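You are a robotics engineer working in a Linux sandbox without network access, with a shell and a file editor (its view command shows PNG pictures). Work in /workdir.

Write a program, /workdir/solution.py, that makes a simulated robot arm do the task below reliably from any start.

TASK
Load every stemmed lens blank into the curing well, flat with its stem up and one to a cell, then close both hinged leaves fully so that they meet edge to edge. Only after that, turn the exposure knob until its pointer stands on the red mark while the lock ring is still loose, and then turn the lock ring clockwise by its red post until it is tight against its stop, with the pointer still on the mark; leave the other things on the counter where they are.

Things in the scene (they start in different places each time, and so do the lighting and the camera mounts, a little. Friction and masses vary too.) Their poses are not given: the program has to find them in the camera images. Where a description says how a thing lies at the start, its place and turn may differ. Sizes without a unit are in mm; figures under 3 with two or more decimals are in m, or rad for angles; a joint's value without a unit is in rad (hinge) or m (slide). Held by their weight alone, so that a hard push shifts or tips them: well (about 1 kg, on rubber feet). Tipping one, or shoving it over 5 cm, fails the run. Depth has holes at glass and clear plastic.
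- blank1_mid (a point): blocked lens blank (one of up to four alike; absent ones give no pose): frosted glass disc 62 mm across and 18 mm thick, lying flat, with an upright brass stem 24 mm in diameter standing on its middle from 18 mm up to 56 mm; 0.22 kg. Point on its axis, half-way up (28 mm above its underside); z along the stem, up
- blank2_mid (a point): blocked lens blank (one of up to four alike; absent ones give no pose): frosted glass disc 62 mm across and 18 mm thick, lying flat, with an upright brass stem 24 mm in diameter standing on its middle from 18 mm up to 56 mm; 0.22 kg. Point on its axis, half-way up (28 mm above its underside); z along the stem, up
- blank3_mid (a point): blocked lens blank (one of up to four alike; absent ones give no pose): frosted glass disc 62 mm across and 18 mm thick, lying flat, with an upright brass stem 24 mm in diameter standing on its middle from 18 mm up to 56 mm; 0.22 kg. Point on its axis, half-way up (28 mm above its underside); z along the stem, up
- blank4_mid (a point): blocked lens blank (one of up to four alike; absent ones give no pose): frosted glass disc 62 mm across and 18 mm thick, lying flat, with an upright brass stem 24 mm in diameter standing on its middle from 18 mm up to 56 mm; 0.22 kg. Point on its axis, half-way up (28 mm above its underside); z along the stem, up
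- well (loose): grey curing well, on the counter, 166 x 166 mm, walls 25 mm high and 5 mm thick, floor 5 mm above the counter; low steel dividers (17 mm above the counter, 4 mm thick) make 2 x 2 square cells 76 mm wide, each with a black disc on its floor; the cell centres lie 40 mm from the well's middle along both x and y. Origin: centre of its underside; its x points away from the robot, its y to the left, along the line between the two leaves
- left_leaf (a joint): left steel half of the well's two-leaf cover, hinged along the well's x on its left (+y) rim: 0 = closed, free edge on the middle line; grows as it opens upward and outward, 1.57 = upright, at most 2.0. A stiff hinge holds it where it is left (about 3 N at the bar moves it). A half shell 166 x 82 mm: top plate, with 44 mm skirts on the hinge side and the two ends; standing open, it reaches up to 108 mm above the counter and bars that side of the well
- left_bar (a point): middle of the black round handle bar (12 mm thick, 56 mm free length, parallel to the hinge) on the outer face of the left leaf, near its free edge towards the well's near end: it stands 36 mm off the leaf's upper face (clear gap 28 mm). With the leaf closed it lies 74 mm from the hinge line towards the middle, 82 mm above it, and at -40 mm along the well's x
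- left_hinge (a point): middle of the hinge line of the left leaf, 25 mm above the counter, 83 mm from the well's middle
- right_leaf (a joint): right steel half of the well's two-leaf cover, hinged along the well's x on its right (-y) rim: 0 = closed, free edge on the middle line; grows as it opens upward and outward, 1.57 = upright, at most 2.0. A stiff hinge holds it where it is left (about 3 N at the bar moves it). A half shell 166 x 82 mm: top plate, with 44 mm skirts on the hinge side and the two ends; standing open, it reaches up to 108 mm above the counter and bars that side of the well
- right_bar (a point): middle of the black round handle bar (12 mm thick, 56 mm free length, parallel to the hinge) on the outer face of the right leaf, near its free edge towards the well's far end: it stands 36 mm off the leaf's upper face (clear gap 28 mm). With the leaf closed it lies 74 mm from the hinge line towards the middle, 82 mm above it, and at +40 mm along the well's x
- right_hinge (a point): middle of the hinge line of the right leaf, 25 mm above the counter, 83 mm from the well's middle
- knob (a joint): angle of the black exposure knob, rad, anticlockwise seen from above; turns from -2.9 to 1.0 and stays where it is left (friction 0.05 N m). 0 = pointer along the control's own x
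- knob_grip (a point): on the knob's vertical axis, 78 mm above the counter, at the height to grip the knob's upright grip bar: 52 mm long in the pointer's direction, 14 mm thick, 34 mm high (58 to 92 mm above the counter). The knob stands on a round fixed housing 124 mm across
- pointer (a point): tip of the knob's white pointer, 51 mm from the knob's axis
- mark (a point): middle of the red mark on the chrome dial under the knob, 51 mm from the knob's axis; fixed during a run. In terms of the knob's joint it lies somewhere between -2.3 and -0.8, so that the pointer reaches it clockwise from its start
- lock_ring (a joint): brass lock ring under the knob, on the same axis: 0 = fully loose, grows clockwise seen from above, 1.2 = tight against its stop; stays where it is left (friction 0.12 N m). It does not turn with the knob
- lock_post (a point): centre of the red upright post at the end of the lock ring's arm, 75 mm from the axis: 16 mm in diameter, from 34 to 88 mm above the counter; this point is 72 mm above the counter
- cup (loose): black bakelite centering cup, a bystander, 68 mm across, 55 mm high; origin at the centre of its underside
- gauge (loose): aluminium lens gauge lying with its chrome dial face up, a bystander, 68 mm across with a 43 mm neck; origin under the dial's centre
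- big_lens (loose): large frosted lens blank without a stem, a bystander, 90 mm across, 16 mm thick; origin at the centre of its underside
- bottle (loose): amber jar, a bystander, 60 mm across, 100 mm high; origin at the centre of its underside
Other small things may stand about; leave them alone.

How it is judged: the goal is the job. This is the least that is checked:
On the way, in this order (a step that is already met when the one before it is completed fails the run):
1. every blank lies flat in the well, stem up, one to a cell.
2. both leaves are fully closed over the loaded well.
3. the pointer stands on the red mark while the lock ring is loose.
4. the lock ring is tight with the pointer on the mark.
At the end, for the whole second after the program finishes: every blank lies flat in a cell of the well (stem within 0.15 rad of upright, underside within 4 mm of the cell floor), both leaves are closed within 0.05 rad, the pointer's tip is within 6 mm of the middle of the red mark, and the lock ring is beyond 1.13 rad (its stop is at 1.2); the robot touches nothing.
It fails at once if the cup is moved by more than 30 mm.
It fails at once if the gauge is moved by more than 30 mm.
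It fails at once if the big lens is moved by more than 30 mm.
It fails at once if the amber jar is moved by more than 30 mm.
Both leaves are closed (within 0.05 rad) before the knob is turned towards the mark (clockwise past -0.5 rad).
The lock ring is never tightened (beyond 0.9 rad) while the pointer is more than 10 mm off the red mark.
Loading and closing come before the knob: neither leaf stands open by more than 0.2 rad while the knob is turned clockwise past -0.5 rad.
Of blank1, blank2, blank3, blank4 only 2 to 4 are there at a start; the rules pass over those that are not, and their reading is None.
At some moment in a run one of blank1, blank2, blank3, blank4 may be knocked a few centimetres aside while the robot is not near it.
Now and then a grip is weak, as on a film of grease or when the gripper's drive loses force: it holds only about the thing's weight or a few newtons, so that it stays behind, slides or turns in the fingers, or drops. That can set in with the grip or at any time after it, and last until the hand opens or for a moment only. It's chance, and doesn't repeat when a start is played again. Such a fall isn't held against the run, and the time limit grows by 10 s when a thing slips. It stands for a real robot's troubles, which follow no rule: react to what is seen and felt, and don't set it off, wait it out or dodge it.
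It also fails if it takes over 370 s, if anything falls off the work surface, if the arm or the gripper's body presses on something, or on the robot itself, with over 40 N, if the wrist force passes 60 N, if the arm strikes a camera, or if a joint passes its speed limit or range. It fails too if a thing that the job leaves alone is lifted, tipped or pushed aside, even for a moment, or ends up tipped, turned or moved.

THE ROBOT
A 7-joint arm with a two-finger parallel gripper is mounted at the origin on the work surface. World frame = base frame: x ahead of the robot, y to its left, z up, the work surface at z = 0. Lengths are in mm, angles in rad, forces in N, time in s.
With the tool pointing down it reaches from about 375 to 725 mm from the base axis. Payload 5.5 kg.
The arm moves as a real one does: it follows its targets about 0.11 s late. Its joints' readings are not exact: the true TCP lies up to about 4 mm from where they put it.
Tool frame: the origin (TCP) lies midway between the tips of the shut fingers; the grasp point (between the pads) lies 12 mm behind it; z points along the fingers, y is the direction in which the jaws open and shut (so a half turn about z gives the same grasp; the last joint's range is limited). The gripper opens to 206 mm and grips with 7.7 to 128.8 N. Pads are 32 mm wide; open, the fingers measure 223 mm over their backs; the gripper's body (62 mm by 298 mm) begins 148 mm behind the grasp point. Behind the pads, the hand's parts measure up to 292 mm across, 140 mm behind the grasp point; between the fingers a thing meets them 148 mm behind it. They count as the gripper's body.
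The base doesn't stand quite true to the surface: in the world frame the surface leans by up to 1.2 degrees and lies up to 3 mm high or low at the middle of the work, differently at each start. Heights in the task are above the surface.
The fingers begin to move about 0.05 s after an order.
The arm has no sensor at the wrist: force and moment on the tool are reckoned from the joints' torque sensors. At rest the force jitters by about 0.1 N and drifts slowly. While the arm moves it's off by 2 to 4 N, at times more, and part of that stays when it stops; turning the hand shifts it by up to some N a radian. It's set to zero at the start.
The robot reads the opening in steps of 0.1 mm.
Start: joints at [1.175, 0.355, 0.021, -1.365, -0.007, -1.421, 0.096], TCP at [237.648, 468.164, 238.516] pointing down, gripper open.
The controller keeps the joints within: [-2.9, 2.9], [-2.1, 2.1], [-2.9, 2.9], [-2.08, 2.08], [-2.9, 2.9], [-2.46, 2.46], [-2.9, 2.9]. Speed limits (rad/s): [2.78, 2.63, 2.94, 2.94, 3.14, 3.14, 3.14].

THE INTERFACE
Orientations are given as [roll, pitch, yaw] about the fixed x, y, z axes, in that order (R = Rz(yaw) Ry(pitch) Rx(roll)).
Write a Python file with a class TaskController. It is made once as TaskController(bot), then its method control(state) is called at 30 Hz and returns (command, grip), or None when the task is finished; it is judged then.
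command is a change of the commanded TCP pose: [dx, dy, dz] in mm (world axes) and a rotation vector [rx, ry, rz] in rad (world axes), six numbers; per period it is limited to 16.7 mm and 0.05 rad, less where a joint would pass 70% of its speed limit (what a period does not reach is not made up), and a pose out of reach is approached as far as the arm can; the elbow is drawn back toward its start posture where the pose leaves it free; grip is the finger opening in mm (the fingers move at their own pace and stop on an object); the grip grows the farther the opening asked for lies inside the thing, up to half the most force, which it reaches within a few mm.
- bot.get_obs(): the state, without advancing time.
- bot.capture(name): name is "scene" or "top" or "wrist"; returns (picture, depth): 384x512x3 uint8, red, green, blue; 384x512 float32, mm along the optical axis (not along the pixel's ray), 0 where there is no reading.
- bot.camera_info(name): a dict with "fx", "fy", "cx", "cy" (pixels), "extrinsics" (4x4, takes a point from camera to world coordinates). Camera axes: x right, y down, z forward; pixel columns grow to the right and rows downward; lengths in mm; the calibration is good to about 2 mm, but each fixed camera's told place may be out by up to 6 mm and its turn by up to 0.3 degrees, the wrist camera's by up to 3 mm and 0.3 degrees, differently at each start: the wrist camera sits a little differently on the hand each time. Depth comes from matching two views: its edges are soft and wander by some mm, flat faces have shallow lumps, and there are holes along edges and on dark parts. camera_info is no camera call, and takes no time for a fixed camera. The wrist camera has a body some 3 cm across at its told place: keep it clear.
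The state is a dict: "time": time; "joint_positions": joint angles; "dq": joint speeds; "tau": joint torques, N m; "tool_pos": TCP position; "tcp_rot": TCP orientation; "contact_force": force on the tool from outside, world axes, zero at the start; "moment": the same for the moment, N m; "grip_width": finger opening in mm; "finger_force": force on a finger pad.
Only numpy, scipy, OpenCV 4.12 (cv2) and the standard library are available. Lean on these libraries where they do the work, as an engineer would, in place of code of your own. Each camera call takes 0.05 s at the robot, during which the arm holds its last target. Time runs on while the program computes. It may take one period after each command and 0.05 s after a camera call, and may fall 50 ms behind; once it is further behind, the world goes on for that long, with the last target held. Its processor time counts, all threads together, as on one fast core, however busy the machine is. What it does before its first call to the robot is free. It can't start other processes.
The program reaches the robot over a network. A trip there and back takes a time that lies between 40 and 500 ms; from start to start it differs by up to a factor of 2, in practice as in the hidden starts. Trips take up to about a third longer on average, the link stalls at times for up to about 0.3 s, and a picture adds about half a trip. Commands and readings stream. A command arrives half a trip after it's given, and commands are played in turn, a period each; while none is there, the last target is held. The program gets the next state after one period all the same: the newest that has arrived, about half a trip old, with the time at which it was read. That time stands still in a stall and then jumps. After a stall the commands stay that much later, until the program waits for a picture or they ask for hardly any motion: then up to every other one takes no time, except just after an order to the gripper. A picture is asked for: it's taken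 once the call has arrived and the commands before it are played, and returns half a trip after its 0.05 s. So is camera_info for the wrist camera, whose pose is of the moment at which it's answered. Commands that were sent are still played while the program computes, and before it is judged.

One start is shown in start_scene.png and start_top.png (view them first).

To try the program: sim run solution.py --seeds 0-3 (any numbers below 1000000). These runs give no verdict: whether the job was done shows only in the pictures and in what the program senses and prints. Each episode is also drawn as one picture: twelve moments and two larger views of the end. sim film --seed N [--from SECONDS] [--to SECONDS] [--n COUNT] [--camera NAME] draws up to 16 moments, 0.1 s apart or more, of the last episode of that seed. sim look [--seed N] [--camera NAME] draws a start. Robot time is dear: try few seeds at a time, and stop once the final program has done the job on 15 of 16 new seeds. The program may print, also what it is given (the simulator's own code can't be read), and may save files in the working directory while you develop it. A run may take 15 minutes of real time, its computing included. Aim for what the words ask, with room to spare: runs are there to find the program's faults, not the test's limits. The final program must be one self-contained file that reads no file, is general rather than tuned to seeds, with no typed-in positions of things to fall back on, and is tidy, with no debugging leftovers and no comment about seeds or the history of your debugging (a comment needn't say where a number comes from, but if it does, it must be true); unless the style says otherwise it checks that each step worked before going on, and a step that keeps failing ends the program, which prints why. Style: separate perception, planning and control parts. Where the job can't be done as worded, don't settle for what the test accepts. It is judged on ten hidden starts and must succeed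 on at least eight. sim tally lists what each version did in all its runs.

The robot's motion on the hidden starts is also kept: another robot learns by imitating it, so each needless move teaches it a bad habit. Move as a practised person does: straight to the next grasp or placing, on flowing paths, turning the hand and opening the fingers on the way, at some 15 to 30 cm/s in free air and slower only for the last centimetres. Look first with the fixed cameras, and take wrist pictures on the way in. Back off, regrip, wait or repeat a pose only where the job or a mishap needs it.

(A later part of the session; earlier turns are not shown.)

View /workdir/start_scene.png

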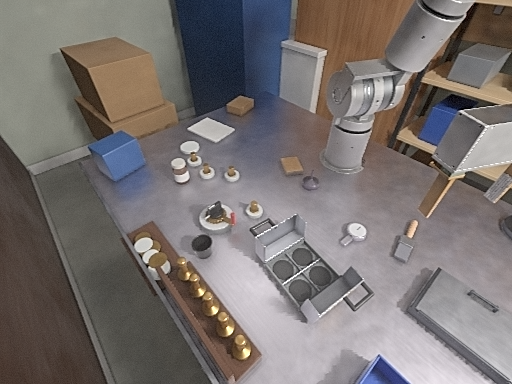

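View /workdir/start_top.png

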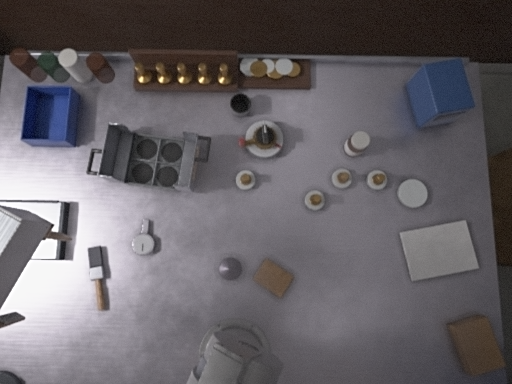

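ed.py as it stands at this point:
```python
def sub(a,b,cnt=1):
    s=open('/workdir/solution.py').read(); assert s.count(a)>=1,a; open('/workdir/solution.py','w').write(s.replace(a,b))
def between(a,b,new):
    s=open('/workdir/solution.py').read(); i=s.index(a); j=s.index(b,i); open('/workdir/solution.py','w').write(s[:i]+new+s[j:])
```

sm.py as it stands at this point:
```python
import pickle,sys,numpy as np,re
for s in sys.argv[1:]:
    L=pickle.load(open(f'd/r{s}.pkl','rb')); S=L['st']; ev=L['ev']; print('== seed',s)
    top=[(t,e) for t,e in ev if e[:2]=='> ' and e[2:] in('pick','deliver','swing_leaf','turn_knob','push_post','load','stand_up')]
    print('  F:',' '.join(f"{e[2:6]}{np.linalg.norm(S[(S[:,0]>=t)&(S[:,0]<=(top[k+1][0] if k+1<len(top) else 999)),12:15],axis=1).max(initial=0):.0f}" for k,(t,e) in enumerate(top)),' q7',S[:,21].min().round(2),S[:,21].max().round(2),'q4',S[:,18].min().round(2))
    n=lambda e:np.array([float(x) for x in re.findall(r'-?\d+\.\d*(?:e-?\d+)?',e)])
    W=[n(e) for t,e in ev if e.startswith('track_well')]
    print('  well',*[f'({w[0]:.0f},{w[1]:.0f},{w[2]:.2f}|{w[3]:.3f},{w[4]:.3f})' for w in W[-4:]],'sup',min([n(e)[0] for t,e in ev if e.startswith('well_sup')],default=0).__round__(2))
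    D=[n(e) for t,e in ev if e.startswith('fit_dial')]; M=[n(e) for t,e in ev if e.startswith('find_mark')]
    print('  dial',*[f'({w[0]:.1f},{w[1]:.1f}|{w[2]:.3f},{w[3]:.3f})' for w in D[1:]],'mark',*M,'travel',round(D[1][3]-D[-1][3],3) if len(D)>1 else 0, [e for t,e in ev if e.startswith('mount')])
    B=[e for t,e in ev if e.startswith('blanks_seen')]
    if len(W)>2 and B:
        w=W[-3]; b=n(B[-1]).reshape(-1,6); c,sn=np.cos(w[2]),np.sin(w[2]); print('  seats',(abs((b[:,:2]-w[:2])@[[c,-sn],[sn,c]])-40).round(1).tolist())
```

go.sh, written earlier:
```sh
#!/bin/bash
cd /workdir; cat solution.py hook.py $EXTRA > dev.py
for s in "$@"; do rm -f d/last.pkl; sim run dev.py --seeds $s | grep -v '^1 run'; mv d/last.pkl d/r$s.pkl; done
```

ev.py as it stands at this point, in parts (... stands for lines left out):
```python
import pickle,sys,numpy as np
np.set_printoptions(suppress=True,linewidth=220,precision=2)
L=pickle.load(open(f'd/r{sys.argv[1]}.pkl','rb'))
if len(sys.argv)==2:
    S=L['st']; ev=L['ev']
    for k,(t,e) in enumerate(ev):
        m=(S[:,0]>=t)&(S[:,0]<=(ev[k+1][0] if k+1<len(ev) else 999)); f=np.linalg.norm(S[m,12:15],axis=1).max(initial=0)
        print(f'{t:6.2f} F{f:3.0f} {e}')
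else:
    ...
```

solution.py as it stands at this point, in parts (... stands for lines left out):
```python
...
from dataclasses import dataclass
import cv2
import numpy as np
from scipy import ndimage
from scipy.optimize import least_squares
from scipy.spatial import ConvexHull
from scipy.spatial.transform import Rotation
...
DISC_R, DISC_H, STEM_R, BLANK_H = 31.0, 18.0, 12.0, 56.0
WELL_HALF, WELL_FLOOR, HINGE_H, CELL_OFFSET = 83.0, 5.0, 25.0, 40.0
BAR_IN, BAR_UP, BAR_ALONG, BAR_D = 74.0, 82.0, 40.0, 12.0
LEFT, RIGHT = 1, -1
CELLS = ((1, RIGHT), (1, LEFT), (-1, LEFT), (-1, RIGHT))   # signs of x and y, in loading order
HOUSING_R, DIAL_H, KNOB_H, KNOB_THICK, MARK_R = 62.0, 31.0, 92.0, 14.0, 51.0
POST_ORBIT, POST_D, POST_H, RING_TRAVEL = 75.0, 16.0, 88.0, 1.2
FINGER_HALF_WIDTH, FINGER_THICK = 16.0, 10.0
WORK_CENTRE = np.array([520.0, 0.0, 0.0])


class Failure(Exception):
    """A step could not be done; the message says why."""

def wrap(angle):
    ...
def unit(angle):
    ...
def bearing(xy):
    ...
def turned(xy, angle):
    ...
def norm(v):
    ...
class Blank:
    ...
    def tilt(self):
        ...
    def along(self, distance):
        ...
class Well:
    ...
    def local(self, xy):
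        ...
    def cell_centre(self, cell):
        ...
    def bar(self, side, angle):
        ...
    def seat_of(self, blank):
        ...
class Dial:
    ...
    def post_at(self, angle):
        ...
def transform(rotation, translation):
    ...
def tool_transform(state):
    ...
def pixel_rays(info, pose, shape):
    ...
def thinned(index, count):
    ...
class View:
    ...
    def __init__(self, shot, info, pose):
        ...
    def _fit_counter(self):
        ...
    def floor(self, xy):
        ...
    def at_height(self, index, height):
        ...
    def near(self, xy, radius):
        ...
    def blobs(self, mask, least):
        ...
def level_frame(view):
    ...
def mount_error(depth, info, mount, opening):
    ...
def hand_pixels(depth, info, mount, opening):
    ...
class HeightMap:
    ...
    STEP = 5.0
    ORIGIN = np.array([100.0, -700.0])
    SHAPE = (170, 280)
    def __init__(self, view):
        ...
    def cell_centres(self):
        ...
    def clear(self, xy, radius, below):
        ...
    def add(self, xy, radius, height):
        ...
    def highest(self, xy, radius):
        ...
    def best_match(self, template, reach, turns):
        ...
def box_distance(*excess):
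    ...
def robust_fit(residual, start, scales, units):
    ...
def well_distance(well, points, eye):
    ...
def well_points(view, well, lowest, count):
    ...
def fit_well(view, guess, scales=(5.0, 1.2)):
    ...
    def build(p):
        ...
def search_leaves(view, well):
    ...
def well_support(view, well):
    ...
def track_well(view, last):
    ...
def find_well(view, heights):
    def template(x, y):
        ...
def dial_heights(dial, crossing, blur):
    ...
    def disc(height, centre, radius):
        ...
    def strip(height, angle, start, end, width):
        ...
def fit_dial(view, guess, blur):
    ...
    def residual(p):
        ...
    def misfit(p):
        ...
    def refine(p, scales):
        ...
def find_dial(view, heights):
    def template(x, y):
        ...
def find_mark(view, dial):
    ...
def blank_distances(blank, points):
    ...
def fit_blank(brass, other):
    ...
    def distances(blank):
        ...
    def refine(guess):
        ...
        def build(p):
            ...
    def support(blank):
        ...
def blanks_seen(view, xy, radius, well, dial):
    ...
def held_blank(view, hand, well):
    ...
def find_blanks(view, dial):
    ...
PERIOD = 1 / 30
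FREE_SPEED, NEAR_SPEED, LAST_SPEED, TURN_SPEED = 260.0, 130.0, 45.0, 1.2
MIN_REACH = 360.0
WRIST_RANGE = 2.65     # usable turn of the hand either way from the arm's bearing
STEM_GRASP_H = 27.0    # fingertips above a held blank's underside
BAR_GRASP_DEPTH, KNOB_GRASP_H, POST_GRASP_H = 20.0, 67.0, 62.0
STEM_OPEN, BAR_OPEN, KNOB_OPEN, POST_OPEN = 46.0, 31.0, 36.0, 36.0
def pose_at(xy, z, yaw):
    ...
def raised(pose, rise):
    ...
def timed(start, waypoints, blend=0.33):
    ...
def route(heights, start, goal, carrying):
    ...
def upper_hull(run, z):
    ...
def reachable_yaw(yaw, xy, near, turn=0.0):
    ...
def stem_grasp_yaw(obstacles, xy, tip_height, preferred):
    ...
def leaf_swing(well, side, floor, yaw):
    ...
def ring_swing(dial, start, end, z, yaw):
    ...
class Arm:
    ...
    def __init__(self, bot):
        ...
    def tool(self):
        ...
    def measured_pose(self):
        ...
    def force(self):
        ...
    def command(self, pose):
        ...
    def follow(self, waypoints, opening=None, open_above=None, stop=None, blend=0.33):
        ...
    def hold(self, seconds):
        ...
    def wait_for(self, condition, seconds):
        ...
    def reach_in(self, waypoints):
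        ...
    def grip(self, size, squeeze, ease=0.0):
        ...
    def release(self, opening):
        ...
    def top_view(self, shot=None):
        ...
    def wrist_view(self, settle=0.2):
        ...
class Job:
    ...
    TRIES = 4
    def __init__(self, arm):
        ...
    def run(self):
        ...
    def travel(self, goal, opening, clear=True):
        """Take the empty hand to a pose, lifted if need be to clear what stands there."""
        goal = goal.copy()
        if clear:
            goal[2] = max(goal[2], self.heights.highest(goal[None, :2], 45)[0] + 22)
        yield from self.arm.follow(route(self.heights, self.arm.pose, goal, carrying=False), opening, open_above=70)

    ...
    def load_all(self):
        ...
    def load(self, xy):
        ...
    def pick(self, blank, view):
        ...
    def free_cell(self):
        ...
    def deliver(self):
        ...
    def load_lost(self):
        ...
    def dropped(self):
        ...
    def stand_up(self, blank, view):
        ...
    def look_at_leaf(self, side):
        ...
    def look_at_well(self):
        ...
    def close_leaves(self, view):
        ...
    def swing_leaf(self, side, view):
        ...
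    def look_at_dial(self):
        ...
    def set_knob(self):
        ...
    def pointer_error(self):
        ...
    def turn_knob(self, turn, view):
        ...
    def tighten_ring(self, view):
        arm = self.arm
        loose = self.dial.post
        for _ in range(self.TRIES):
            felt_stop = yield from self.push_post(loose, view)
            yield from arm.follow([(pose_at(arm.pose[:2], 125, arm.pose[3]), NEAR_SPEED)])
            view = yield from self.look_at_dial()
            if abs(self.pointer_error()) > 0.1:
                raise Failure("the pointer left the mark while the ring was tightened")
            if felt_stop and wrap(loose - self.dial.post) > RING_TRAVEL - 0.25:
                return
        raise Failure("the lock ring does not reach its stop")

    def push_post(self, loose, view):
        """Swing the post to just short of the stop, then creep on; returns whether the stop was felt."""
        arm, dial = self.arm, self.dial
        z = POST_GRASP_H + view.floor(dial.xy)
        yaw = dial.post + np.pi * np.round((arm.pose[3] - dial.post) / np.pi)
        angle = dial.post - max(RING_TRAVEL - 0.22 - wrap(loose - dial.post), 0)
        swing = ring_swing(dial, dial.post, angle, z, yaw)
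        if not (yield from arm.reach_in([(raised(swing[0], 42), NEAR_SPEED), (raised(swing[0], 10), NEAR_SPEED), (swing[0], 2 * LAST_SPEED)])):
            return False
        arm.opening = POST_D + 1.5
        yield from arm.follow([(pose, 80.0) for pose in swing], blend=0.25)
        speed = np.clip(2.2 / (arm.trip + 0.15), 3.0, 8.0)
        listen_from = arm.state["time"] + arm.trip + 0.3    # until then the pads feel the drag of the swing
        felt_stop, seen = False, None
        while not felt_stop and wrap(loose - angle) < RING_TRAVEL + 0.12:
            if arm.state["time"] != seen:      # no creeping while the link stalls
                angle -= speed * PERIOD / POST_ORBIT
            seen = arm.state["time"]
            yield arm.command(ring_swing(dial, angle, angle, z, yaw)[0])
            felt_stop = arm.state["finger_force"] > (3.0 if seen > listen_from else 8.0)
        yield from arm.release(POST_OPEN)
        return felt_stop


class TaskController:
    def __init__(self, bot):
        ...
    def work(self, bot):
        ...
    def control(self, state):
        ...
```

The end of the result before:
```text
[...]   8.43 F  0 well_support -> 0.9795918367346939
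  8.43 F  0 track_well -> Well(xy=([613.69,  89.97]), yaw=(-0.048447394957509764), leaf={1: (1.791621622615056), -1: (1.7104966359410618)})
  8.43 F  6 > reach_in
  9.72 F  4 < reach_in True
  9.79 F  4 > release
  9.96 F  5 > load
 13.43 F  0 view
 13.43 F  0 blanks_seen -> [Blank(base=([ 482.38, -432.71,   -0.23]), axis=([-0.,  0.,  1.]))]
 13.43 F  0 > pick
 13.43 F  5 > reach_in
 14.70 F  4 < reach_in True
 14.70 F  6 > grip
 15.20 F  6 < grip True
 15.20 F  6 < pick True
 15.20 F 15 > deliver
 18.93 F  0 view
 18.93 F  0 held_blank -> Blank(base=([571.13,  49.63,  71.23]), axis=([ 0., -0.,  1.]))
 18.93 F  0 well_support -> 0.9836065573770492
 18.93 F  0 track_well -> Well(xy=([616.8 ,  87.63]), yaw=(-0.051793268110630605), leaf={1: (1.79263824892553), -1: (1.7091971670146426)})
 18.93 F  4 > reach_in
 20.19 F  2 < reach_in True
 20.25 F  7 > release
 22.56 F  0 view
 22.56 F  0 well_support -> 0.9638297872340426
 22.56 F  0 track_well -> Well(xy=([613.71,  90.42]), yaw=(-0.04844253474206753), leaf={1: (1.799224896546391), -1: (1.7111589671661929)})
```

```bash
cd /workdir; python3 ev.py 6 18.1 21 2; python3 ev.py 6 | sed -n 43,44p; python3 t4.py 6 8.4 18.9 22.6 2>&1 | grep Well
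```

View /workdir/pics/b.png

```text
18.13 [571.62  51.98 100.23  -0.05  23.4 ] [498.27  40.35 132.4   -0.1 ] [23.65 11.97] [-1.9 -1.8 -0.6]
18.20 [571.8   51.95 100.    -0.05  23.4 ] [514.01  48.27 132.72  -0.09] [23.65 11.98] [-0.2 -0.4  0.6]
18.27 [571.8   51.95 100.    -0.05  23.4 ] [531.06  53.52 130.92  -0.08] [23.65 11.99] [ 0.1 -2.   0.7]
18.32 [571.8   51.95 100.    -0.05  23.4 ] [545.39  56.24 126.91  -0.07] [23.65 11.98] [ 1.  -1.3  0.4]
18.39 [571.8   51.95 100.    -0.05  23.4 ] [558.3   56.64 119.76  -0.06] [23.65 11.99] [ 3.  -1.5  0. ]
19.12 [571.83  51.93  99.83  -0.05  23.4 ] [572.49  50.29 101.67  -0.05] [23.65 11.97] [ 0.6 -2.7 -1.8]
19.18 [572.01  51.8   98.69  -0.05  23.4 ] [572.3   50.92 101.43  -0.05] [23.65 11.98] [ 1.  -2.5 -1.8]
19.25 [572.51  51.46  95.63  -0.05  23.4 ] [572.09  51.35 100.99  -0.05] [23.65 11.98] [ 1.4 -2.6 -1.8]
19.32 [573.33  50.89  90.18  -0.05  23.4 ] [571.87  51.61 100.53  -0.05] [23.65 11.98] [ 1.7 -2.6 -1.4]
19.39 [574.28  50.24  82.78  -0.05  23.4 ] [571.75  51.86 100.22  -0.05] [23.65 11.98] [ 1.6 -2.7 -1.3]
19.46 [575.04  49.72  74.39  -0.05  23.4 ] [571.91  52.03  99.96  -0.05] [23.65 11.98] [ 1.6 -2.8 -0.9]
19.52 [575.45  49.43  66.    -0.05  23.4 ] [572.58  51.9   99.15  -0.05] [23.65 11.98] [ 0.6 -2.6 -0.5]
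19.59 [575.59  49.34  58.37  -0.05  23.4 ] [574.45  51.7   97.17  -0.05] [23.65 11.98] [ 0.6 -3.1 -0. ]
19.66 [575.61  49.32  52.12  -0.05  23.4 ] [577.51  51.5   93.29  -0.05] [23.65 11.98] [ 2.  -2.7  0.9]
19.73 [575.61  49.32  47.41  -0.05  23.4 ] [579.31  51.02  86.39  -0.05] [23.65 11.98] [ 2.2 -3.   1.6]
19.79 [575.61  49.32  43.87  -0.05  23.4 ] [578.45  50.21  77.27  -0.05] [23.65 11.98] [ 2.2 -2.6  0.7]
19.86 [575.61  49.32  41.01  -0.05  23.4 ] [576.52  49.46  67.68  -0.05] [23.65 11.98] [ 1.2 -2.4 -0.1]
19.93 [575.61  49.32  38.77  -0.05  23.4 ] [574.96  49.03  58.86  -0.05] [23.65 11.98] [ 1.5 -2.  -1.1]
19.99 [575.61  49.32  37.32  -0.05  23.4 ] [574.06  48.89  51.79  -0.05] [23.65 11.98] [ 0.6 -1.9 -1.2]
20.05 [575.61  49.32  36.66  -0.05  23.4 ] [573.94  48.94  47.32  -0.05] [23.65 11.98] [ 1.1 -1.2 -1.5]
20.12 [575.61  49.32  36.49  -0.05  23.4 ] [574.64  49.17  43.58  -0.05] [23.65 11.98] [ 0.9 -1.7 -1.1]
20.19 [575.61  49.32  36.48  -0.05  23.4 ] [575.56  49.38  41.38  -0.05] [23.65 11.98] [ 1.  -1.6 -0.2]
20.25 [575.61  49.32  36.48  -0.05  40.  ] [576.13  49.47  39.83  -0.05] [23.65 11.98] [ 1.2 -1.5 -0.1]
20.32 [575.61  49.32  36.48  -0.05  40.  ] [576.2   49.45  38.19  -0.05] [23.65 11.98] [ 0.7 -2.  -0.3]
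20.38 [575.61  49.32  36.48  -0.05  40.  ] [575.97  49.36  37.32  -0.05] [23.65 11.98] [ 0.8 -2.1 -0.6]
20.46 [575.61  49.32  36.66  -0.05  40.  ] [575.73  49.28  36.81  -0.05] [23.65 11.98] [ 0.8 -1.9 -0.2]
20.52 [575.61  49.32  37.81  -0.05  40.  ] [575.49  49.22  36.67  -0.05] [23.65 11.98] [ 0.6 -2.2 -0.1]
20.58 [575.61  49.32  40.95  -0.05  40.  ] [575.29  49.16  36.63  -0.05] [30.71  0.  ] [ 0.7 -2.2  1.9]
20.65 [575.61  49.33  46.74  -0.05  40.  ] [575.05  49.09  36.55  -0.05] [37.77  0.  ] [ 1.  -2.4  1.7]
20.73 [575.63  49.74  55.29  -0.05  40.  ] [574.73  49.05  36.37  -0.05] [39.48  0.  ] [ 1.  -2.3  1.5]
20.79 [575.74  52.14  65.31  -0.05  40.  ] [574.46  49.04  36.22  -0.05] [39.91  0.  ] [ 1.1 -2.2  1.2]
20.86 [576.04  58.41  74.87  -0.05  31.  ] [574.49  49.12  36.35  -0.05] [40.02  0.  ] [ 0.5 -2.6  1. ]
20.92 [576.57  69.35  82.64  -0.05  31.  ] [574.85  49.27  37.08  -0.05] [40.02  0.  ] [ 1.9 -2.4 -0.3]
20.99 [577.27  84.02  88.37  -0.05  31.  ] [573.1   49.06  40.6   -0.05] [40.02  0.  ] [ 0.4 -2.8 -2.2]
 22.56 F  0 blanks_seen -> [Blank(base=([573.12,  49.09,   5.21]), axis=([0., 0., 1.])), Blank(base=([578.37, 139.19,   5.18]), axis=([ 0., -0.,  1.]))]
 22.56 F  0 view
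8.4333 Well(xy=array([613.7 ,  89.94]), yaw=np.float64(-0.047951180136984836), leaf={1: np.float64(1.7911577469510362), -1: np.float64(1.7109631852652556)}) 0.8997289972899729 0.0734870433807373
18.9333 Well(xy=array([616.8,  87.8]), yaw=np.float64(-0.051649562264997284), leaf={1: np.float64(1.7905418743081294), -1: np.float64(1.71008324515645)}) 0.8918205804749341 0.06649637222290039
22.5583 Well(xy=array([613.68,  90.4 ]), yaw=np.float64(-0.049322741976483786), leaf={1: np.float64(1.79924155879689), -1: np.float64(1.7123215470758937)}) 0.9638297872340426 0.07172489166259766
```

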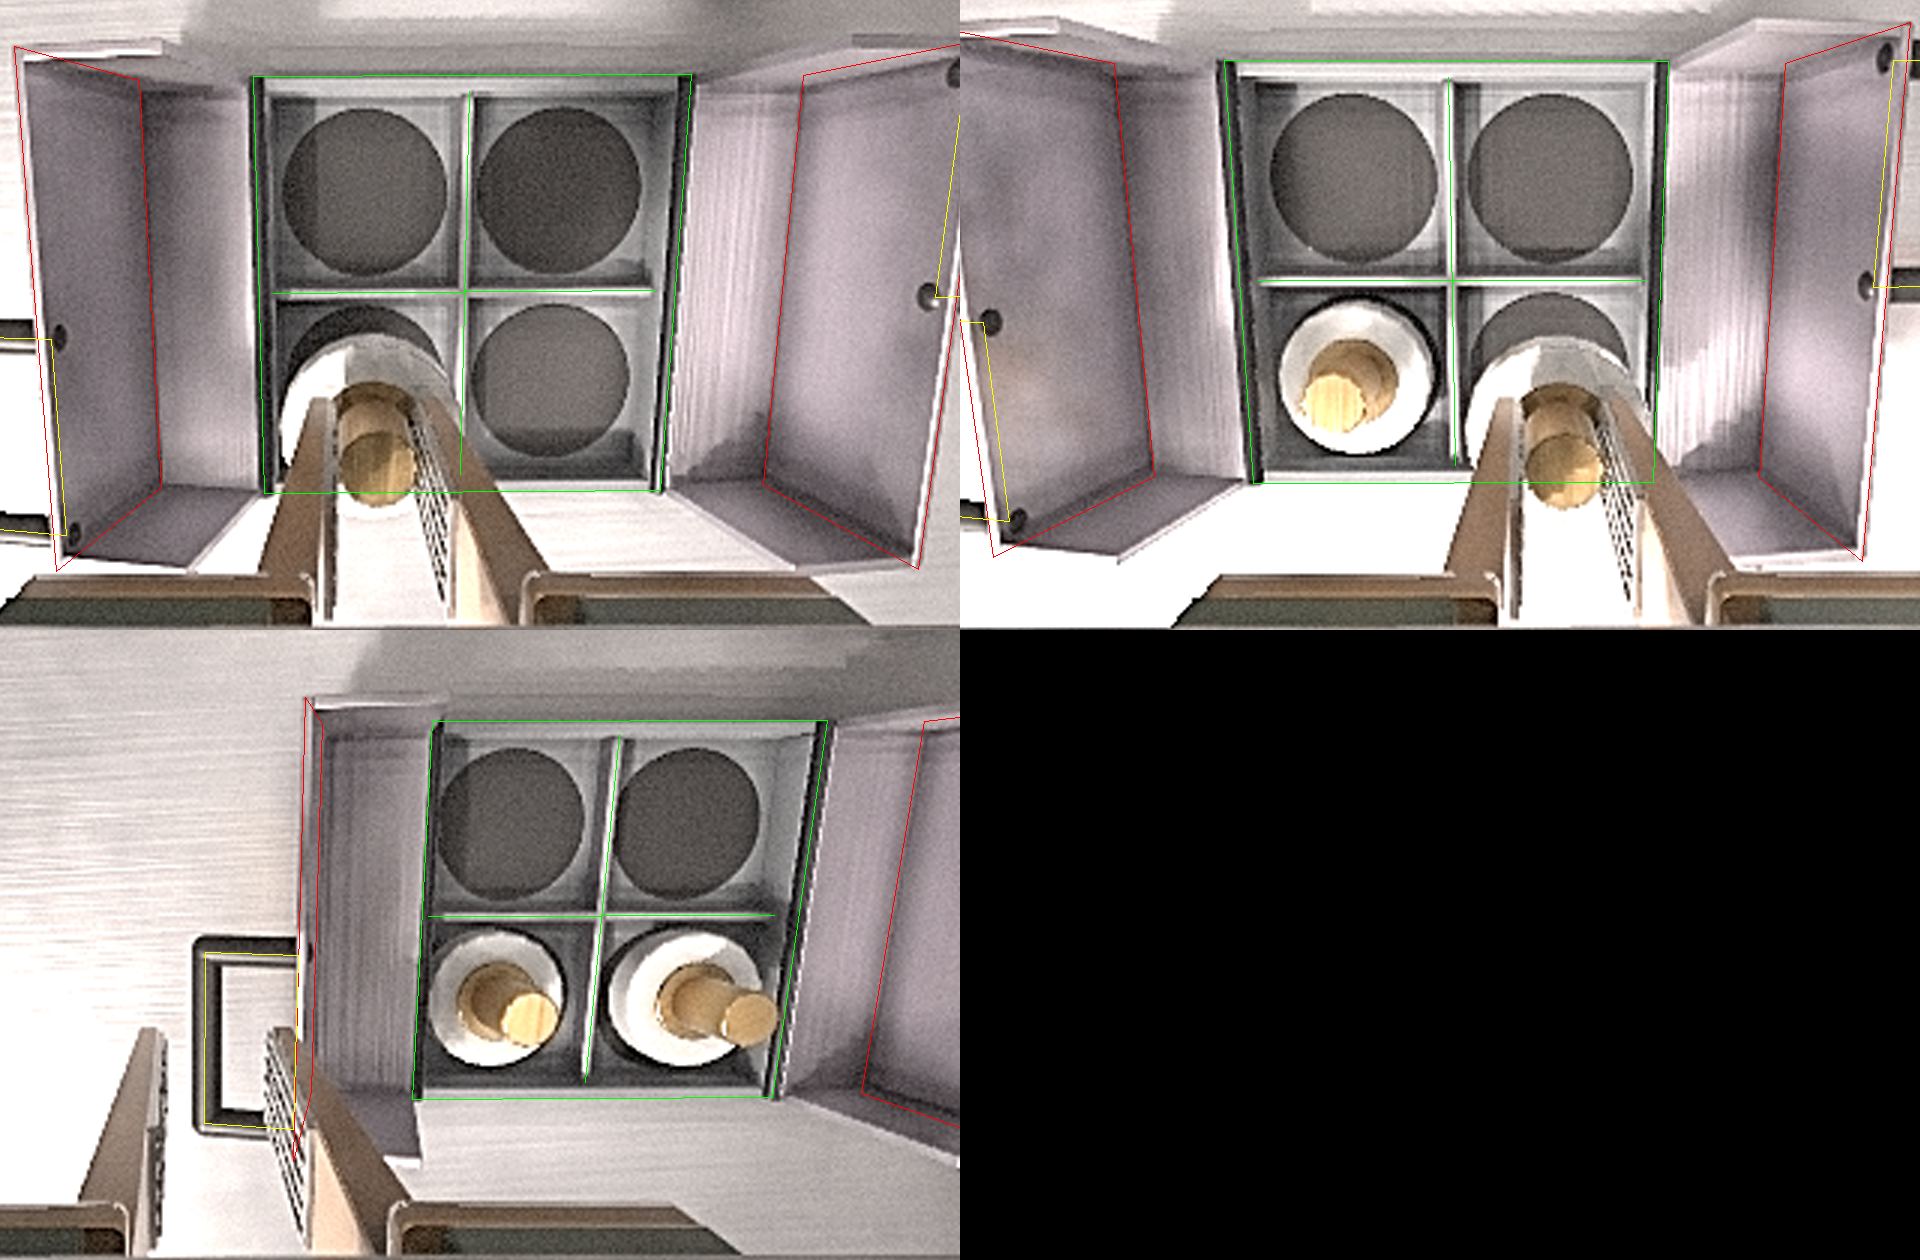

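```bash
cd /workdir; python3 ev.py 6 20.9 22.3 2; sim film --seed 6 --from 20.8 --to 22.6 --n 12 --camera wrist
```

```text
20.92 [576.57  69.35  82.64  -0.05  31.  ] [574.85  49.27  37.08  -0.05] [40.02  0.  ] [ 1.9 -2.4 -0.3]
20.99 [577.27  84.02  88.37  -0.05  31.  ] [573.1   49.06  40.6   -0.05] [40.02  0.  ] [ 0.4 -2.8 -2.2]
21.06 [578.06 100.49  92.83  -0.05  31.  ] [572.56  49.09  48.17  -0.05] [40.02  0.  ] [ 0.  -3.9 -3.4]
21.12 [578.87 117.29  97.04  -0.05  31.  ] [573.89  50.17  59.15  -0.05] [37.13  0.  ] [ 1.8 -5.1 -1.6]
21.19 [579.68 134.08 101.25  -0.05  31.  ] [575.95  53.8   70.7   -0.05] [32.53  0.  ] [ 0.6 -5.5 -0.9]
21.26 [580.48 150.88 105.46  -0.05  31.  ] [577.75  61.42  80.59  -0.06] [31.35  0.  ] [ 1.2 -5.9  1.6]
21.32 [581.29 167.67 109.67  -0.05  31.  ] [578.91  74.34  87.75  -0.06] [31.14  0.  ] [ 2.1 -6.3  0.7]
21.39 [582.09 184.47 113.88  -0.05  31.  ] [579.56  91.7   92.99  -0.06] [31.03  0.  ] [ 1.8 -4.3  0.5]
21.46 [582.9  201.26 118.09  -0.05  31.  ] [580.1  110.81  98.38  -0.06] [31.03  0.  ] [ 0.  -2.9 -0.1]
21.52 [583.71 218.05 122.3   -0.05  31.  ] [580.87 128.99 103.6   -0.06] [31.03  0.  ] [ 0.5 -2.9  0.6]
21.58 [584.5  234.51 126.42  -0.05  31.  ] [581.6  144.18 107.71  -0.06] [31.03  0.  ] [ 1.6 -3.1  0.6]
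21.66 [585.2  249.11 130.08  -0.05  31.  ] [582.48 163.26 112.53  -0.06] [31.03  0.  ] [ 2.1 -3.6  0.6]
21.73 [585.71 259.92 132.79  -0.05  31.  ] [583.22 180.02 116.65  -0.06] [31.03  0.  ] [ 0.3 -4.1  0.6]
21.79 [586.01 266.06 134.33  -0.05  31.  ] [583.97 196.77 120.79  -0.06] [31.03  0.  ] [ 0.8 -4.3 -0.8]
21.86 [586.12 268.36 134.91  -0.05  31.  ] [584.73 213.53 124.98  -0.06] [31.03  0.  ] [ 1.5 -2.9 -0.5]
21.93 [586.14 268.73 135.    -0.05  31.  ] [585.57 230.21 129.16  -0.06] [31.03  0.  ] [ 0.4 -2.6  0.1]
21.99 [586.14 268.73 135.    -0.05  31.  ] [586.58 246.01 133.06  -0.05] [31.03  0.  ] [ 1.1 -1.7 -0.6]
22.05 [586.14 268.73 135.    -0.05  31.  ] [587.5  257.85 135.85  -0.05] [31.03  0.  ] [ 0.2 -0.8  0.1]
22.12 [586.14 268.73 135.    -0.05  31.  ] [588.3  267.11 137.85  -0.05] [31.03  0.  ] [ 0.2 -0.   1. ]
22.19 [586.13 268.74 134.97  -0.05  31.  ] [586.62 269.56 136.14  -0.05] [31.03  0.  ] [ 0.2 -2.1  0.8]
picture: /workdir/pics/part_0_6.png
```

View /workdir/pics/part_0_6.png

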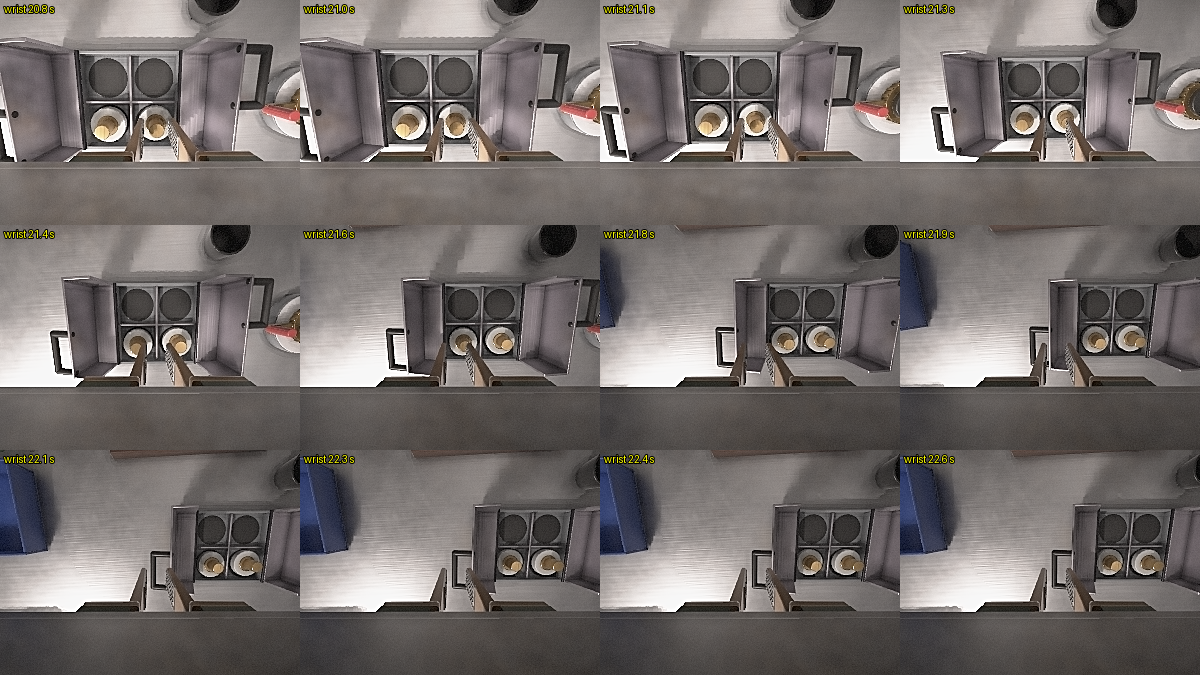

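```bash
cd /workdir; cat > t6.py <<'E'
exec(open('solution.py').read())
import pickle,time,sys
np.set_printoptions(suppress=True,linewidth=200,precision=2)
L=pickle.load(open(f'd/r{sys.argv[1]}.pkl','rb')); T=[round(float(a)) for a in sys.argv[2:]]
t,shot,i,pose,*_=L['views'][1]; v=View(shot,i,pose); H=HeightMap(v); w=find_well(v,H); dl=find_dial(v,H)
for t,shot,i,pose,st,M,F in L['views'][2:]:
    if round(t) in T and i['fx']<300:
        v=View(shot,i,pose); v.valid&=~hand_pixels(shot[1],i,M,st['grip_width'])
        w=track_well(v,w); print(t,[(w.local(b.base[:2]),b.base[2]) for b in blanks_seen(v,w.xy,170,w,dl)])
E
python3 t6.py 6 8.4 18.9 22.6; python3 ev.py 6 9.3 10.8 2
python3 - <<'E'
from ed import *
sub("RING_TRAVEL - 0.22 - wrap","RING_TRAVEL - 0.32 - wrap")
sub("np.clip(2.2 / (arm.trip + 0.15), 3.0, 8.0)","min(3.5 / (arm.trip + 0.2), 10.0)")
E
cat > x_ring.py <<'E'
def _run(s):
    arm=s.arm; s.mark=0
    yaw=s.dial.post-np.pi
    yield from s.travel(pose_at(s.dial.post_at(s.dial.post),118,yaw),POST_OPEN)
    view=yield from s.look_at_dial(); p0=s.dial.post
    yield from s.push_post(p0,view)
    yield from arm.follow([(pose_at(arm.pose[:2],125,arm.pose[3]),NEAR_SPEED)])
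    view=yield from s.look_at_dial(); p1=s.dial.post; d=s.dial
    z=POST_GRASP_H+view.floor(d.xy); yaw=d.post-np.pi
    sw=ring_swing(d,p1,p1+1.1,z,yaw)
    yield from arm.follow([(raised(sw[0],42),130),(sw[0],90)]); arm.opening=17.5
    yield from arm.follow([(p,80) for p in sw]); a=p1+1.1; yield from arm.hold(.5)
    while arm.state['finger_force']<3 and a<p1+1.6:
        a+=5/30/75; yield arm.command(ring_swing(d,a,a,z,yaw)[0])
    yield from arm.release(36)
    yield from arm.follow([(pose_at(arm.pose[:2],125,arm.pose[3]),NEAR_SPEED)])
    view=yield from s.look_at_dial(); print('start',p0,'tight',p1,'loose',s.dial.post,'range',s.dial.post-p1)
Job.run=_run
E
cp d/r1.pkl d/k1.pkl; EXTRA=x_ring.py ./go.sh 1; mv d/k1.pkl d/r1.pkl
```

```text
8.4333 [(array([-38.39,  39.52]), np.float64(71.44889865200467))]
18.9333 [(array([-43.45, -40.78]), np.float64(71.25852210663132)), (array([-40.4 ,  40.75]), np.float64(5.235115261198473))]
22.5583 [(array([-38.47, -43.25]), np.float64(5.2112475807084415)), (array([-37.67,  46.99]), np.float64(5.178093941979522))]
9.32 [576.32 132.02  43.64  -0.05  23.4 ] [575.41 133.31  74.67  -0.05] [23.65 11.88] [ 1.5 -4.  -1.7]
9.39 [576.32 132.02  40.81  -0.05  23.4 ] [574.34 133.46  65.22  -0.05] [23.65 11.88] [ 1.6 -4.7 -2.6]
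9.46 [576.32 132.02  38.59  -0.05  23.4 ] [573.75 133.44  56.83  -0.05] [23.65 11.88] [ 1.1 -3.9 -3. ]
9.52 [576.32 132.02  37.18  -0.05  23.4 ] [573.8  132.93  51.04  -0.05] [23.65 11.88] [ 1.1 -3.8 -2.5]
9.59 [576.32 132.02  36.53  -0.05  23.4 ] [574.52 132.17  45.87  -0.05] [23.65 11.88] [ 2.  -3.2 -2. ]
9.65 [576.32 132.02  36.38  -0.05  23.4 ] [575.36 131.81  43.26  -0.05] [23.65 11.88] [ 1.9 -3.2 -1.6]
9.72 [576.32 132.02  36.37  -0.05  23.4 ] [576.29 131.73  41.11  -0.05] [23.65 11.88] [ 1.5 -3.1 -1.6]
9.79 [576.32 132.02  36.37  -0.05  40.  ] [576.8  131.79  39.22  -0.05] [23.65 11.88] [ 1.4 -3.2 -1.5]
9.86 [576.32 132.02  36.37  -0.05  40.  ] [576.8  131.79  37.94  -0.05] [23.65 11.88] [ 1.4 -2.8 -1.7]
9.93 [576.32 132.02  36.37  -0.05  40.  ] [576.66 131.77  37.11  -0.05] [23.65 11.88] [ 1.  -2.6 -1.8]
9.99 [576.32 132.02  36.54  -0.05  40.  ] [576.58 131.75  36.79  -0.05] [23.65 11.88] [ 1.1 -2.4 -1.8]
10.06 [576.32 132.02  37.7   -0.05  40.  ] [576.64 131.76  36.77  -0.05] [23.65 11.88] [ 1.1 -2.3 -1.6]
10.12 [576.32 132.02  40.83  -0.05  40.  ] [576.7  131.78  36.78  -0.05] [32.21  0.  ] [ 1.1 -2.2  1.2]
10.18 [576.32 132.02  46.63  -0.05  40.  ] [576.71 131.78  36.78  -0.05] [37.77  0.  ] [ 1.1 -2.3  1.2]
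10.26 [576.37 131.62  55.16  -0.05  40.  ] [576.72 131.77  36.78  -0.05] [39.48  0.  ] [ 1.1 -2.4  1.1]
10.32 [576.68 129.22  65.04  -0.05  40.  ] [576.72 131.78  36.78  -0.05] [39.91  0.  ] [ 1.  -2.4  1.2]
10.38 [577.41 122.93  74.2   -0.06  46.  ] [576.72 131.78  36.78  -0.05] [40.02  0.  ] [ 1.  -2.4  1.1]
10.46 [578.47 111.91  81.27  -0.06  46.  ] [575.79 131.5   36.94  -0.05] [40.02  0.  ] [ 2.4 -1.7 -0.8]
10.52 [579.54  97.08  86.03  -0.07  46.  ] [572.73 130.45  39.13  -0.05] [40.02  0.  ] [ 1.4 -2.1 -2.5]
10.59 [580.22  80.39  89.4   -0.08  46.  ] [571.01 129.75  47.34  -0.05] [40.02  0.  ] [-0.3 -2.5 -2.7]
10.66 [580.28  63.36  92.49  -0.09  46.  ] [573.   129.29  58.81  -0.05] [40.02  0.  ] [-0.9 -1.5 -0.3]
10.72 [579.74  46.33  95.58  -0.1   46.  ] [576.66 126.3   71.    -0.05] [44.3  0. ] [-0.2  0.6  0.5]
10.78 [578.66  29.32  98.61  -0.11  46.  ] [579.78 119.34  80.01  -0.06] [45.48  0.  ] [-0.1  0.1  1.2]
seed 1: ran (17.68 s, 0.65 s of it while the program computed)
  peaks (forces smoothed over 0.04 s; joint_speed as a share of its limit): {'wrist_N': 13.33, 'joint_speed': 0.34}
  printed:
    start 2.3033721146959145 tight 1.3464857730596744 loose 2.5505689294234397 range 1.2040831563637653
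    done
    trip 0.13 loads 0 swings 0 turns 0 pushes 1 false []
seed 1 drawn, picture: /workdir/pics/film_15_1.png
```

```bash
cd /workdir; sim film --seed 6 --from 19.0 --to 22.0 --n 16 --camera wrist; python3 -c "
import cv2,glob,os,numpy as np
f=max(glob.glob('pics/part*'),key=os.path.getmtime); im=cv2.imread(f); print(im.shape)
T=[im[r*225:r*225+170,c*300+60:c*300+260] for r in range(4) for c in range(4)]
cv2.imwrite('pics/b.png',cv2.resize(np.vstack([np.hstack(T[i:i+4]) for i in range(0,16,4)]),None,fx=2.4,fy=2.4,interpolation=cv2.INTER_CUBIC))"
```

View /workdir/pics/b.png

```text
picture: /workdir/pics/part_1_6.png
(900, 1200, 3)
```

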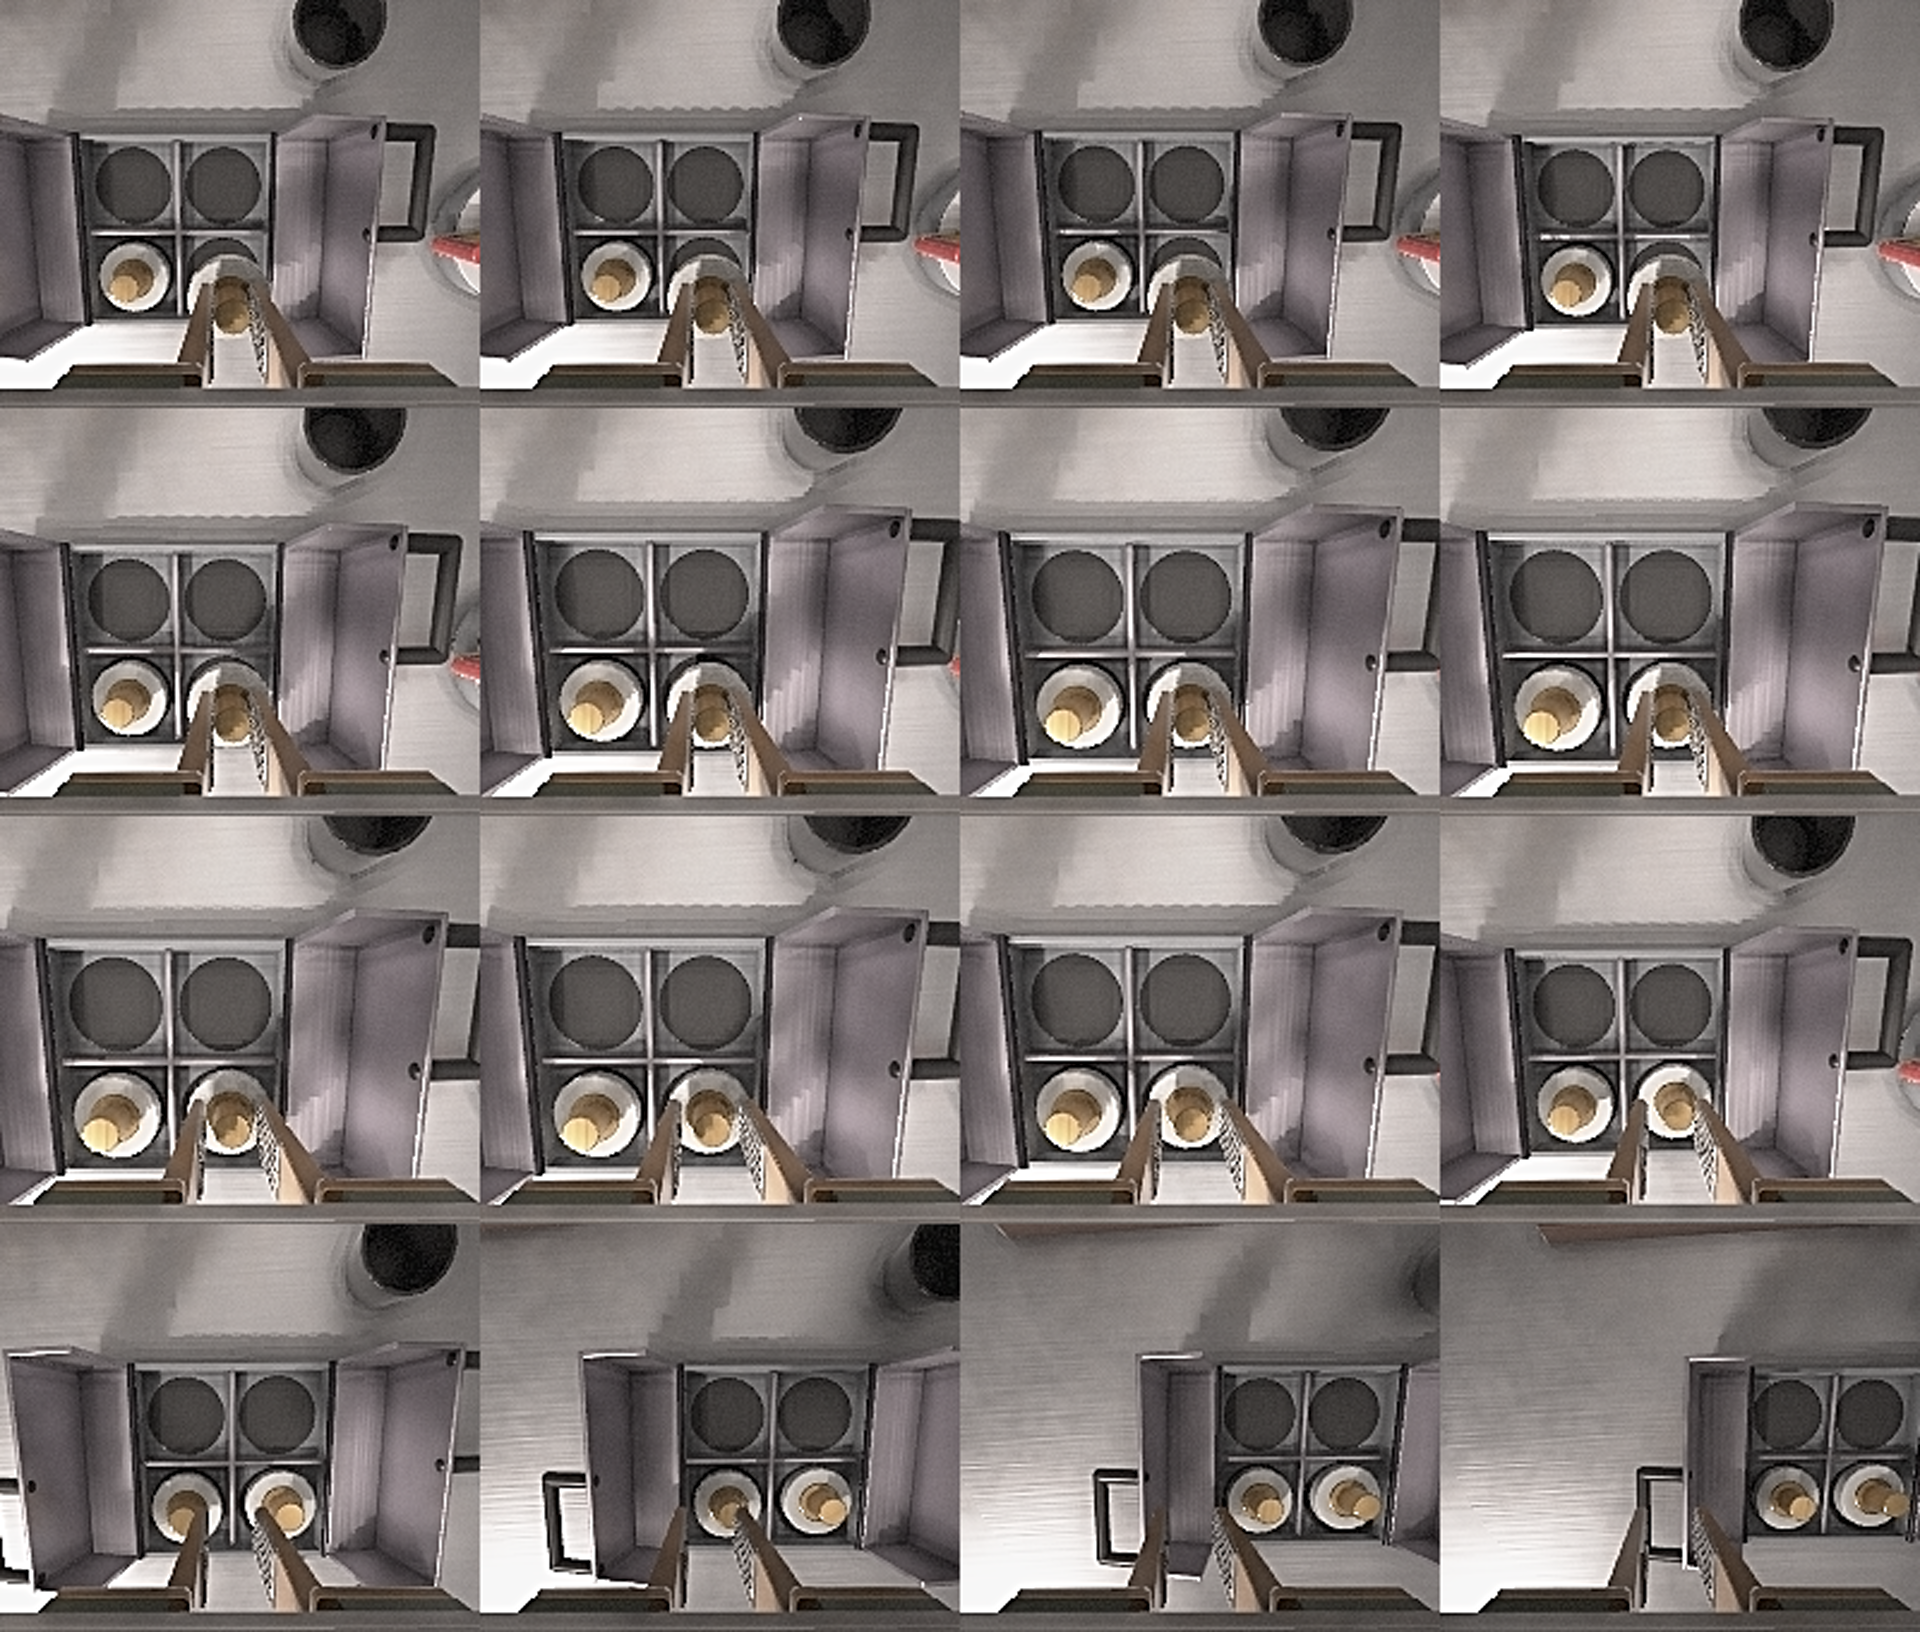

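```bash
cd /workdir; python3 - <<'E'
from ed import *
sub("RING_TRAVEL - 0.32 - wrap","RING_TRAVEL - RING_START - wrap")
sub("> RING_TRAVEL - 0.25:","> RING_TRAVEL - RING_START - 0.1:")
sub("FINGER_HALF_WIDTH, FINGER_THICK =","RING_START = 0.33      # a loose ring may already be turned up to about this far\nFINGER_HALF_WIDTH, FINGER_THICK =")
sub("open_above=70","open_above=80")
E
./go.sh 2 3 4 7 8 9; python3 sm.py 2 3 4 7 8 9
```

```text
seed 2: ran (57.11 s, 1.44 s of it while the program computed)
  peaks (forces smoothed over 0.04 s; joint_speed as a share of its limit): {'wrist_N': 18.1, 'joint_speed': 0.36}
  printed:
    done
    trip 0.13 loads 3 swings 2 turns 1 pushes 1 false []
seed 2 drawn, picture: /workdir/pics/film_16_2.png
seed 3: ran (54.95 s, 1.48 s of it while the program computed)
  peaks (forces smoothed over 0.04 s; joint_speed as a share of its limit): {'wrist_N': 21.08, 'joint_speed': 0.36}
  printed:
    done
    trip 0.14 loads 2 swings 3 turns 1 pushes 1 false []
seed 3 drawn, picture: /workdir/pics/film_17_3.png
seed 4: ran (69.0 s, 1.61 s of it while the program computed)
  peaks (forces smoothed over 0.04 s; joint_speed as a share of its limit): {'wrist_N': 23.56, 'joint_speed': 0.36}
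  printed:
    done
    trip 0.14 loads 4 swings 2 turns 1 pushes 1 false []
seed 4 drawn, picture: /workdir/pics/film_18_4.png
seed 7: ran (60.65 s, 1.43 s of it while the program computed)
  peaks (forces smoothed over 0.04 s; joint_speed as a share of its limit): {'wrist_N': 17.41, 'joint_speed': 0.36}
  printed:
    done
    trip 0.13 loads 3 swings 2 turns 1 pushes 1 false []
seed 7 drawn, picture: /workdir/pics/film_19_7.png
seed 8: ran (56.18 s, 1.23 s of it while the program computed)
  peaks (forces smoothed over 0.04 s; joint_speed as a share of its limit): {'wrist_N': 18.48, 'joint_speed': 0.36}
  printed:
    done
    trip 0.18 loads 2 swings 3 turns 1 pushes 1 false []
seed 8 drawn, picture: /workdir/pics/film_20_8.png
seed 9: ran (71.94 s, 2.27 s of it while the program computed)
  peaks (forces smoothed over 0.04 s; joint_speed as a share of its limit): {'wrist_N': 22.48, 'joint_speed': 0.36}
  printed:
    done
    trip 0.2 loads 4 swings 2 turns 1 pushes 1 false []
seed 9 drawn, picture: /workdir/pics/film_21_9.png
== seed 2
  F: load3 pick4 deli5 load5 pick4 deli7 load5 pick5 deli6 swin12 swin19 turn20 push21  q7 -0.56 2.11 q4 -1.92
  well (600,185,-0.15|1.613,1.775) (599,184,-0.15|1.606,1.776) (600,187,-0.15|0.000,1.779) (601,186,-0.15|-0.001,-0.001) sup 0.96
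  dial (561.1,-318.5|0.063,1.683) (559.7,-318.1|-2.299,1.686) (559.9,-317.8|-2.292,0.750) mark [-2.29070663] travel 0.932 ['mount_error -> [-2.09  0.74  0.  ]']
  seats [[1.1, 0.1], [-2.1, 1.8], [-0.7, -0.6]]
== seed 3
  F: load4 pick4 deli8 load6 pick5 deli9 swin11 swin10 swin8 turn23 push16  q7 -0.67 2.03 q4 -1.89
  well (610,172,0.03|1.820,1.704) (611,176,0.04|-0.003,1.706) (608,181,0.05|-0.003,0.040) (608,183,0.06|-0.006,0.004) sup 0.97
  dial (611.2,-239.7|0.327,2.185) (609.5,-238.1|-1.463,2.181) (610.8,-239.8|-1.465,1.026) mark [-1.46974367] travel 1.159 ['mount_error -> [0.37 0.02 0.  ]']
  seats [[0.4, 7.2], [0.6, -5.1]]
== seed 4
  F: load5 pick5 deli8 load8 pick6 deli7 load8 pick6 deli15 load8 pick6 deli8 swin16 swin11 turn26 push17  q7 -0.26 2.02 q4 -2.02
  well (507,281,-0.15|1.693,1.782) (506,281,-0.15|1.699,1.791) (506,284,-0.15|-0.003,1.790) (506,286,-0.15|-0.004,0.022) sup 0.97
  dial (635.4,-183.4|0.091,2.050) (634.7,-182.3|-1.417,2.059) (635.6,-183.4|-1.404,1.129) mark [-1.41772259] travel 0.921 ['mount_error -> [ 1.02 -0.08  0.  ]']
  seats [[-0.9, 0.6], [-1.3, -0.0], [-1.0, 0.3], [1.4, -2.0]]
== seed 7
  F: load5 pick5 deli7 load5 pick5 deli9 load4 pick6 deli9 swin14 swin15 turn21 push20  q7 -0.53 2.03 q4 -2.02
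  well (534,171,-0.10|1.721,1.813) (533,169,-0.10|1.733,1.824) (533,173,-0.09|-0.004,1.822) (532,174,-0.10|-0.003,0.006) sup 0.97
  dial (612.0,-213.7|0.274,2.068) (610.5,-212.1|-1.789,2.081) (611.9,-212.6|-1.786,1.061) mark [-1.79491716] travel 1.007 ['mount_error -> [ 0.17 -0.96  0.  ]']
  seats [[0.1, -2.5], [-2.0, 1.0], [7.1, -7.8]]
== seed 8
  F: load8 pick8 deli8 load8 pick8 deli24 swin13 swin17 swin12 turn18 push22  q7 -0.48 2.19 q4 -1.95
  well (539,143,0.10|1.664,1.713) (541,144,0.11|0.010,1.707) (539,155,0.13|0.014,0.076) (540,157,0.13|0.013,0.007) sup 0.97
  dial (582.1,-320.6|0.068,1.770) (581.2,-319.4|-2.132,1.776) (581.4,-319.9|-2.158,0.744) mark [-2.14839293] travel 1.026 ['mount_error -> [-0.92 -0.7   0.  ]']
  seats [[0.6, -6.8], [0.9, -3.3]]
== seed 9
  F: load5 pick5 deli7 load6 pick5 deli7 load6 pick4 deli13 load10 pick6 deli9 swin10 swin17 turn20 push26  q7 -0.9 2.3 q4 -1.78
  well (633,175,0.10|1.749,1.753) (631,172,0.10|1.750,1.752) (631,175,0.12|0.005,1.749) (631,180,0.13|0.008,0.015) sup 0.96
  dial (572.4,-125.3|0.045,2.046) (570.2,-128.0|-2.283,2.034) (570.2,-126.9|-2.275,0.895) mark [-2.27792723] travel 1.15 ['mount_error -> [0.15 1.31 0.  ]']
  seats [[-7.0, -6.5], [-1.2, -1.4], [0.3, -1.6], [-0.0, -2.9]]
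```

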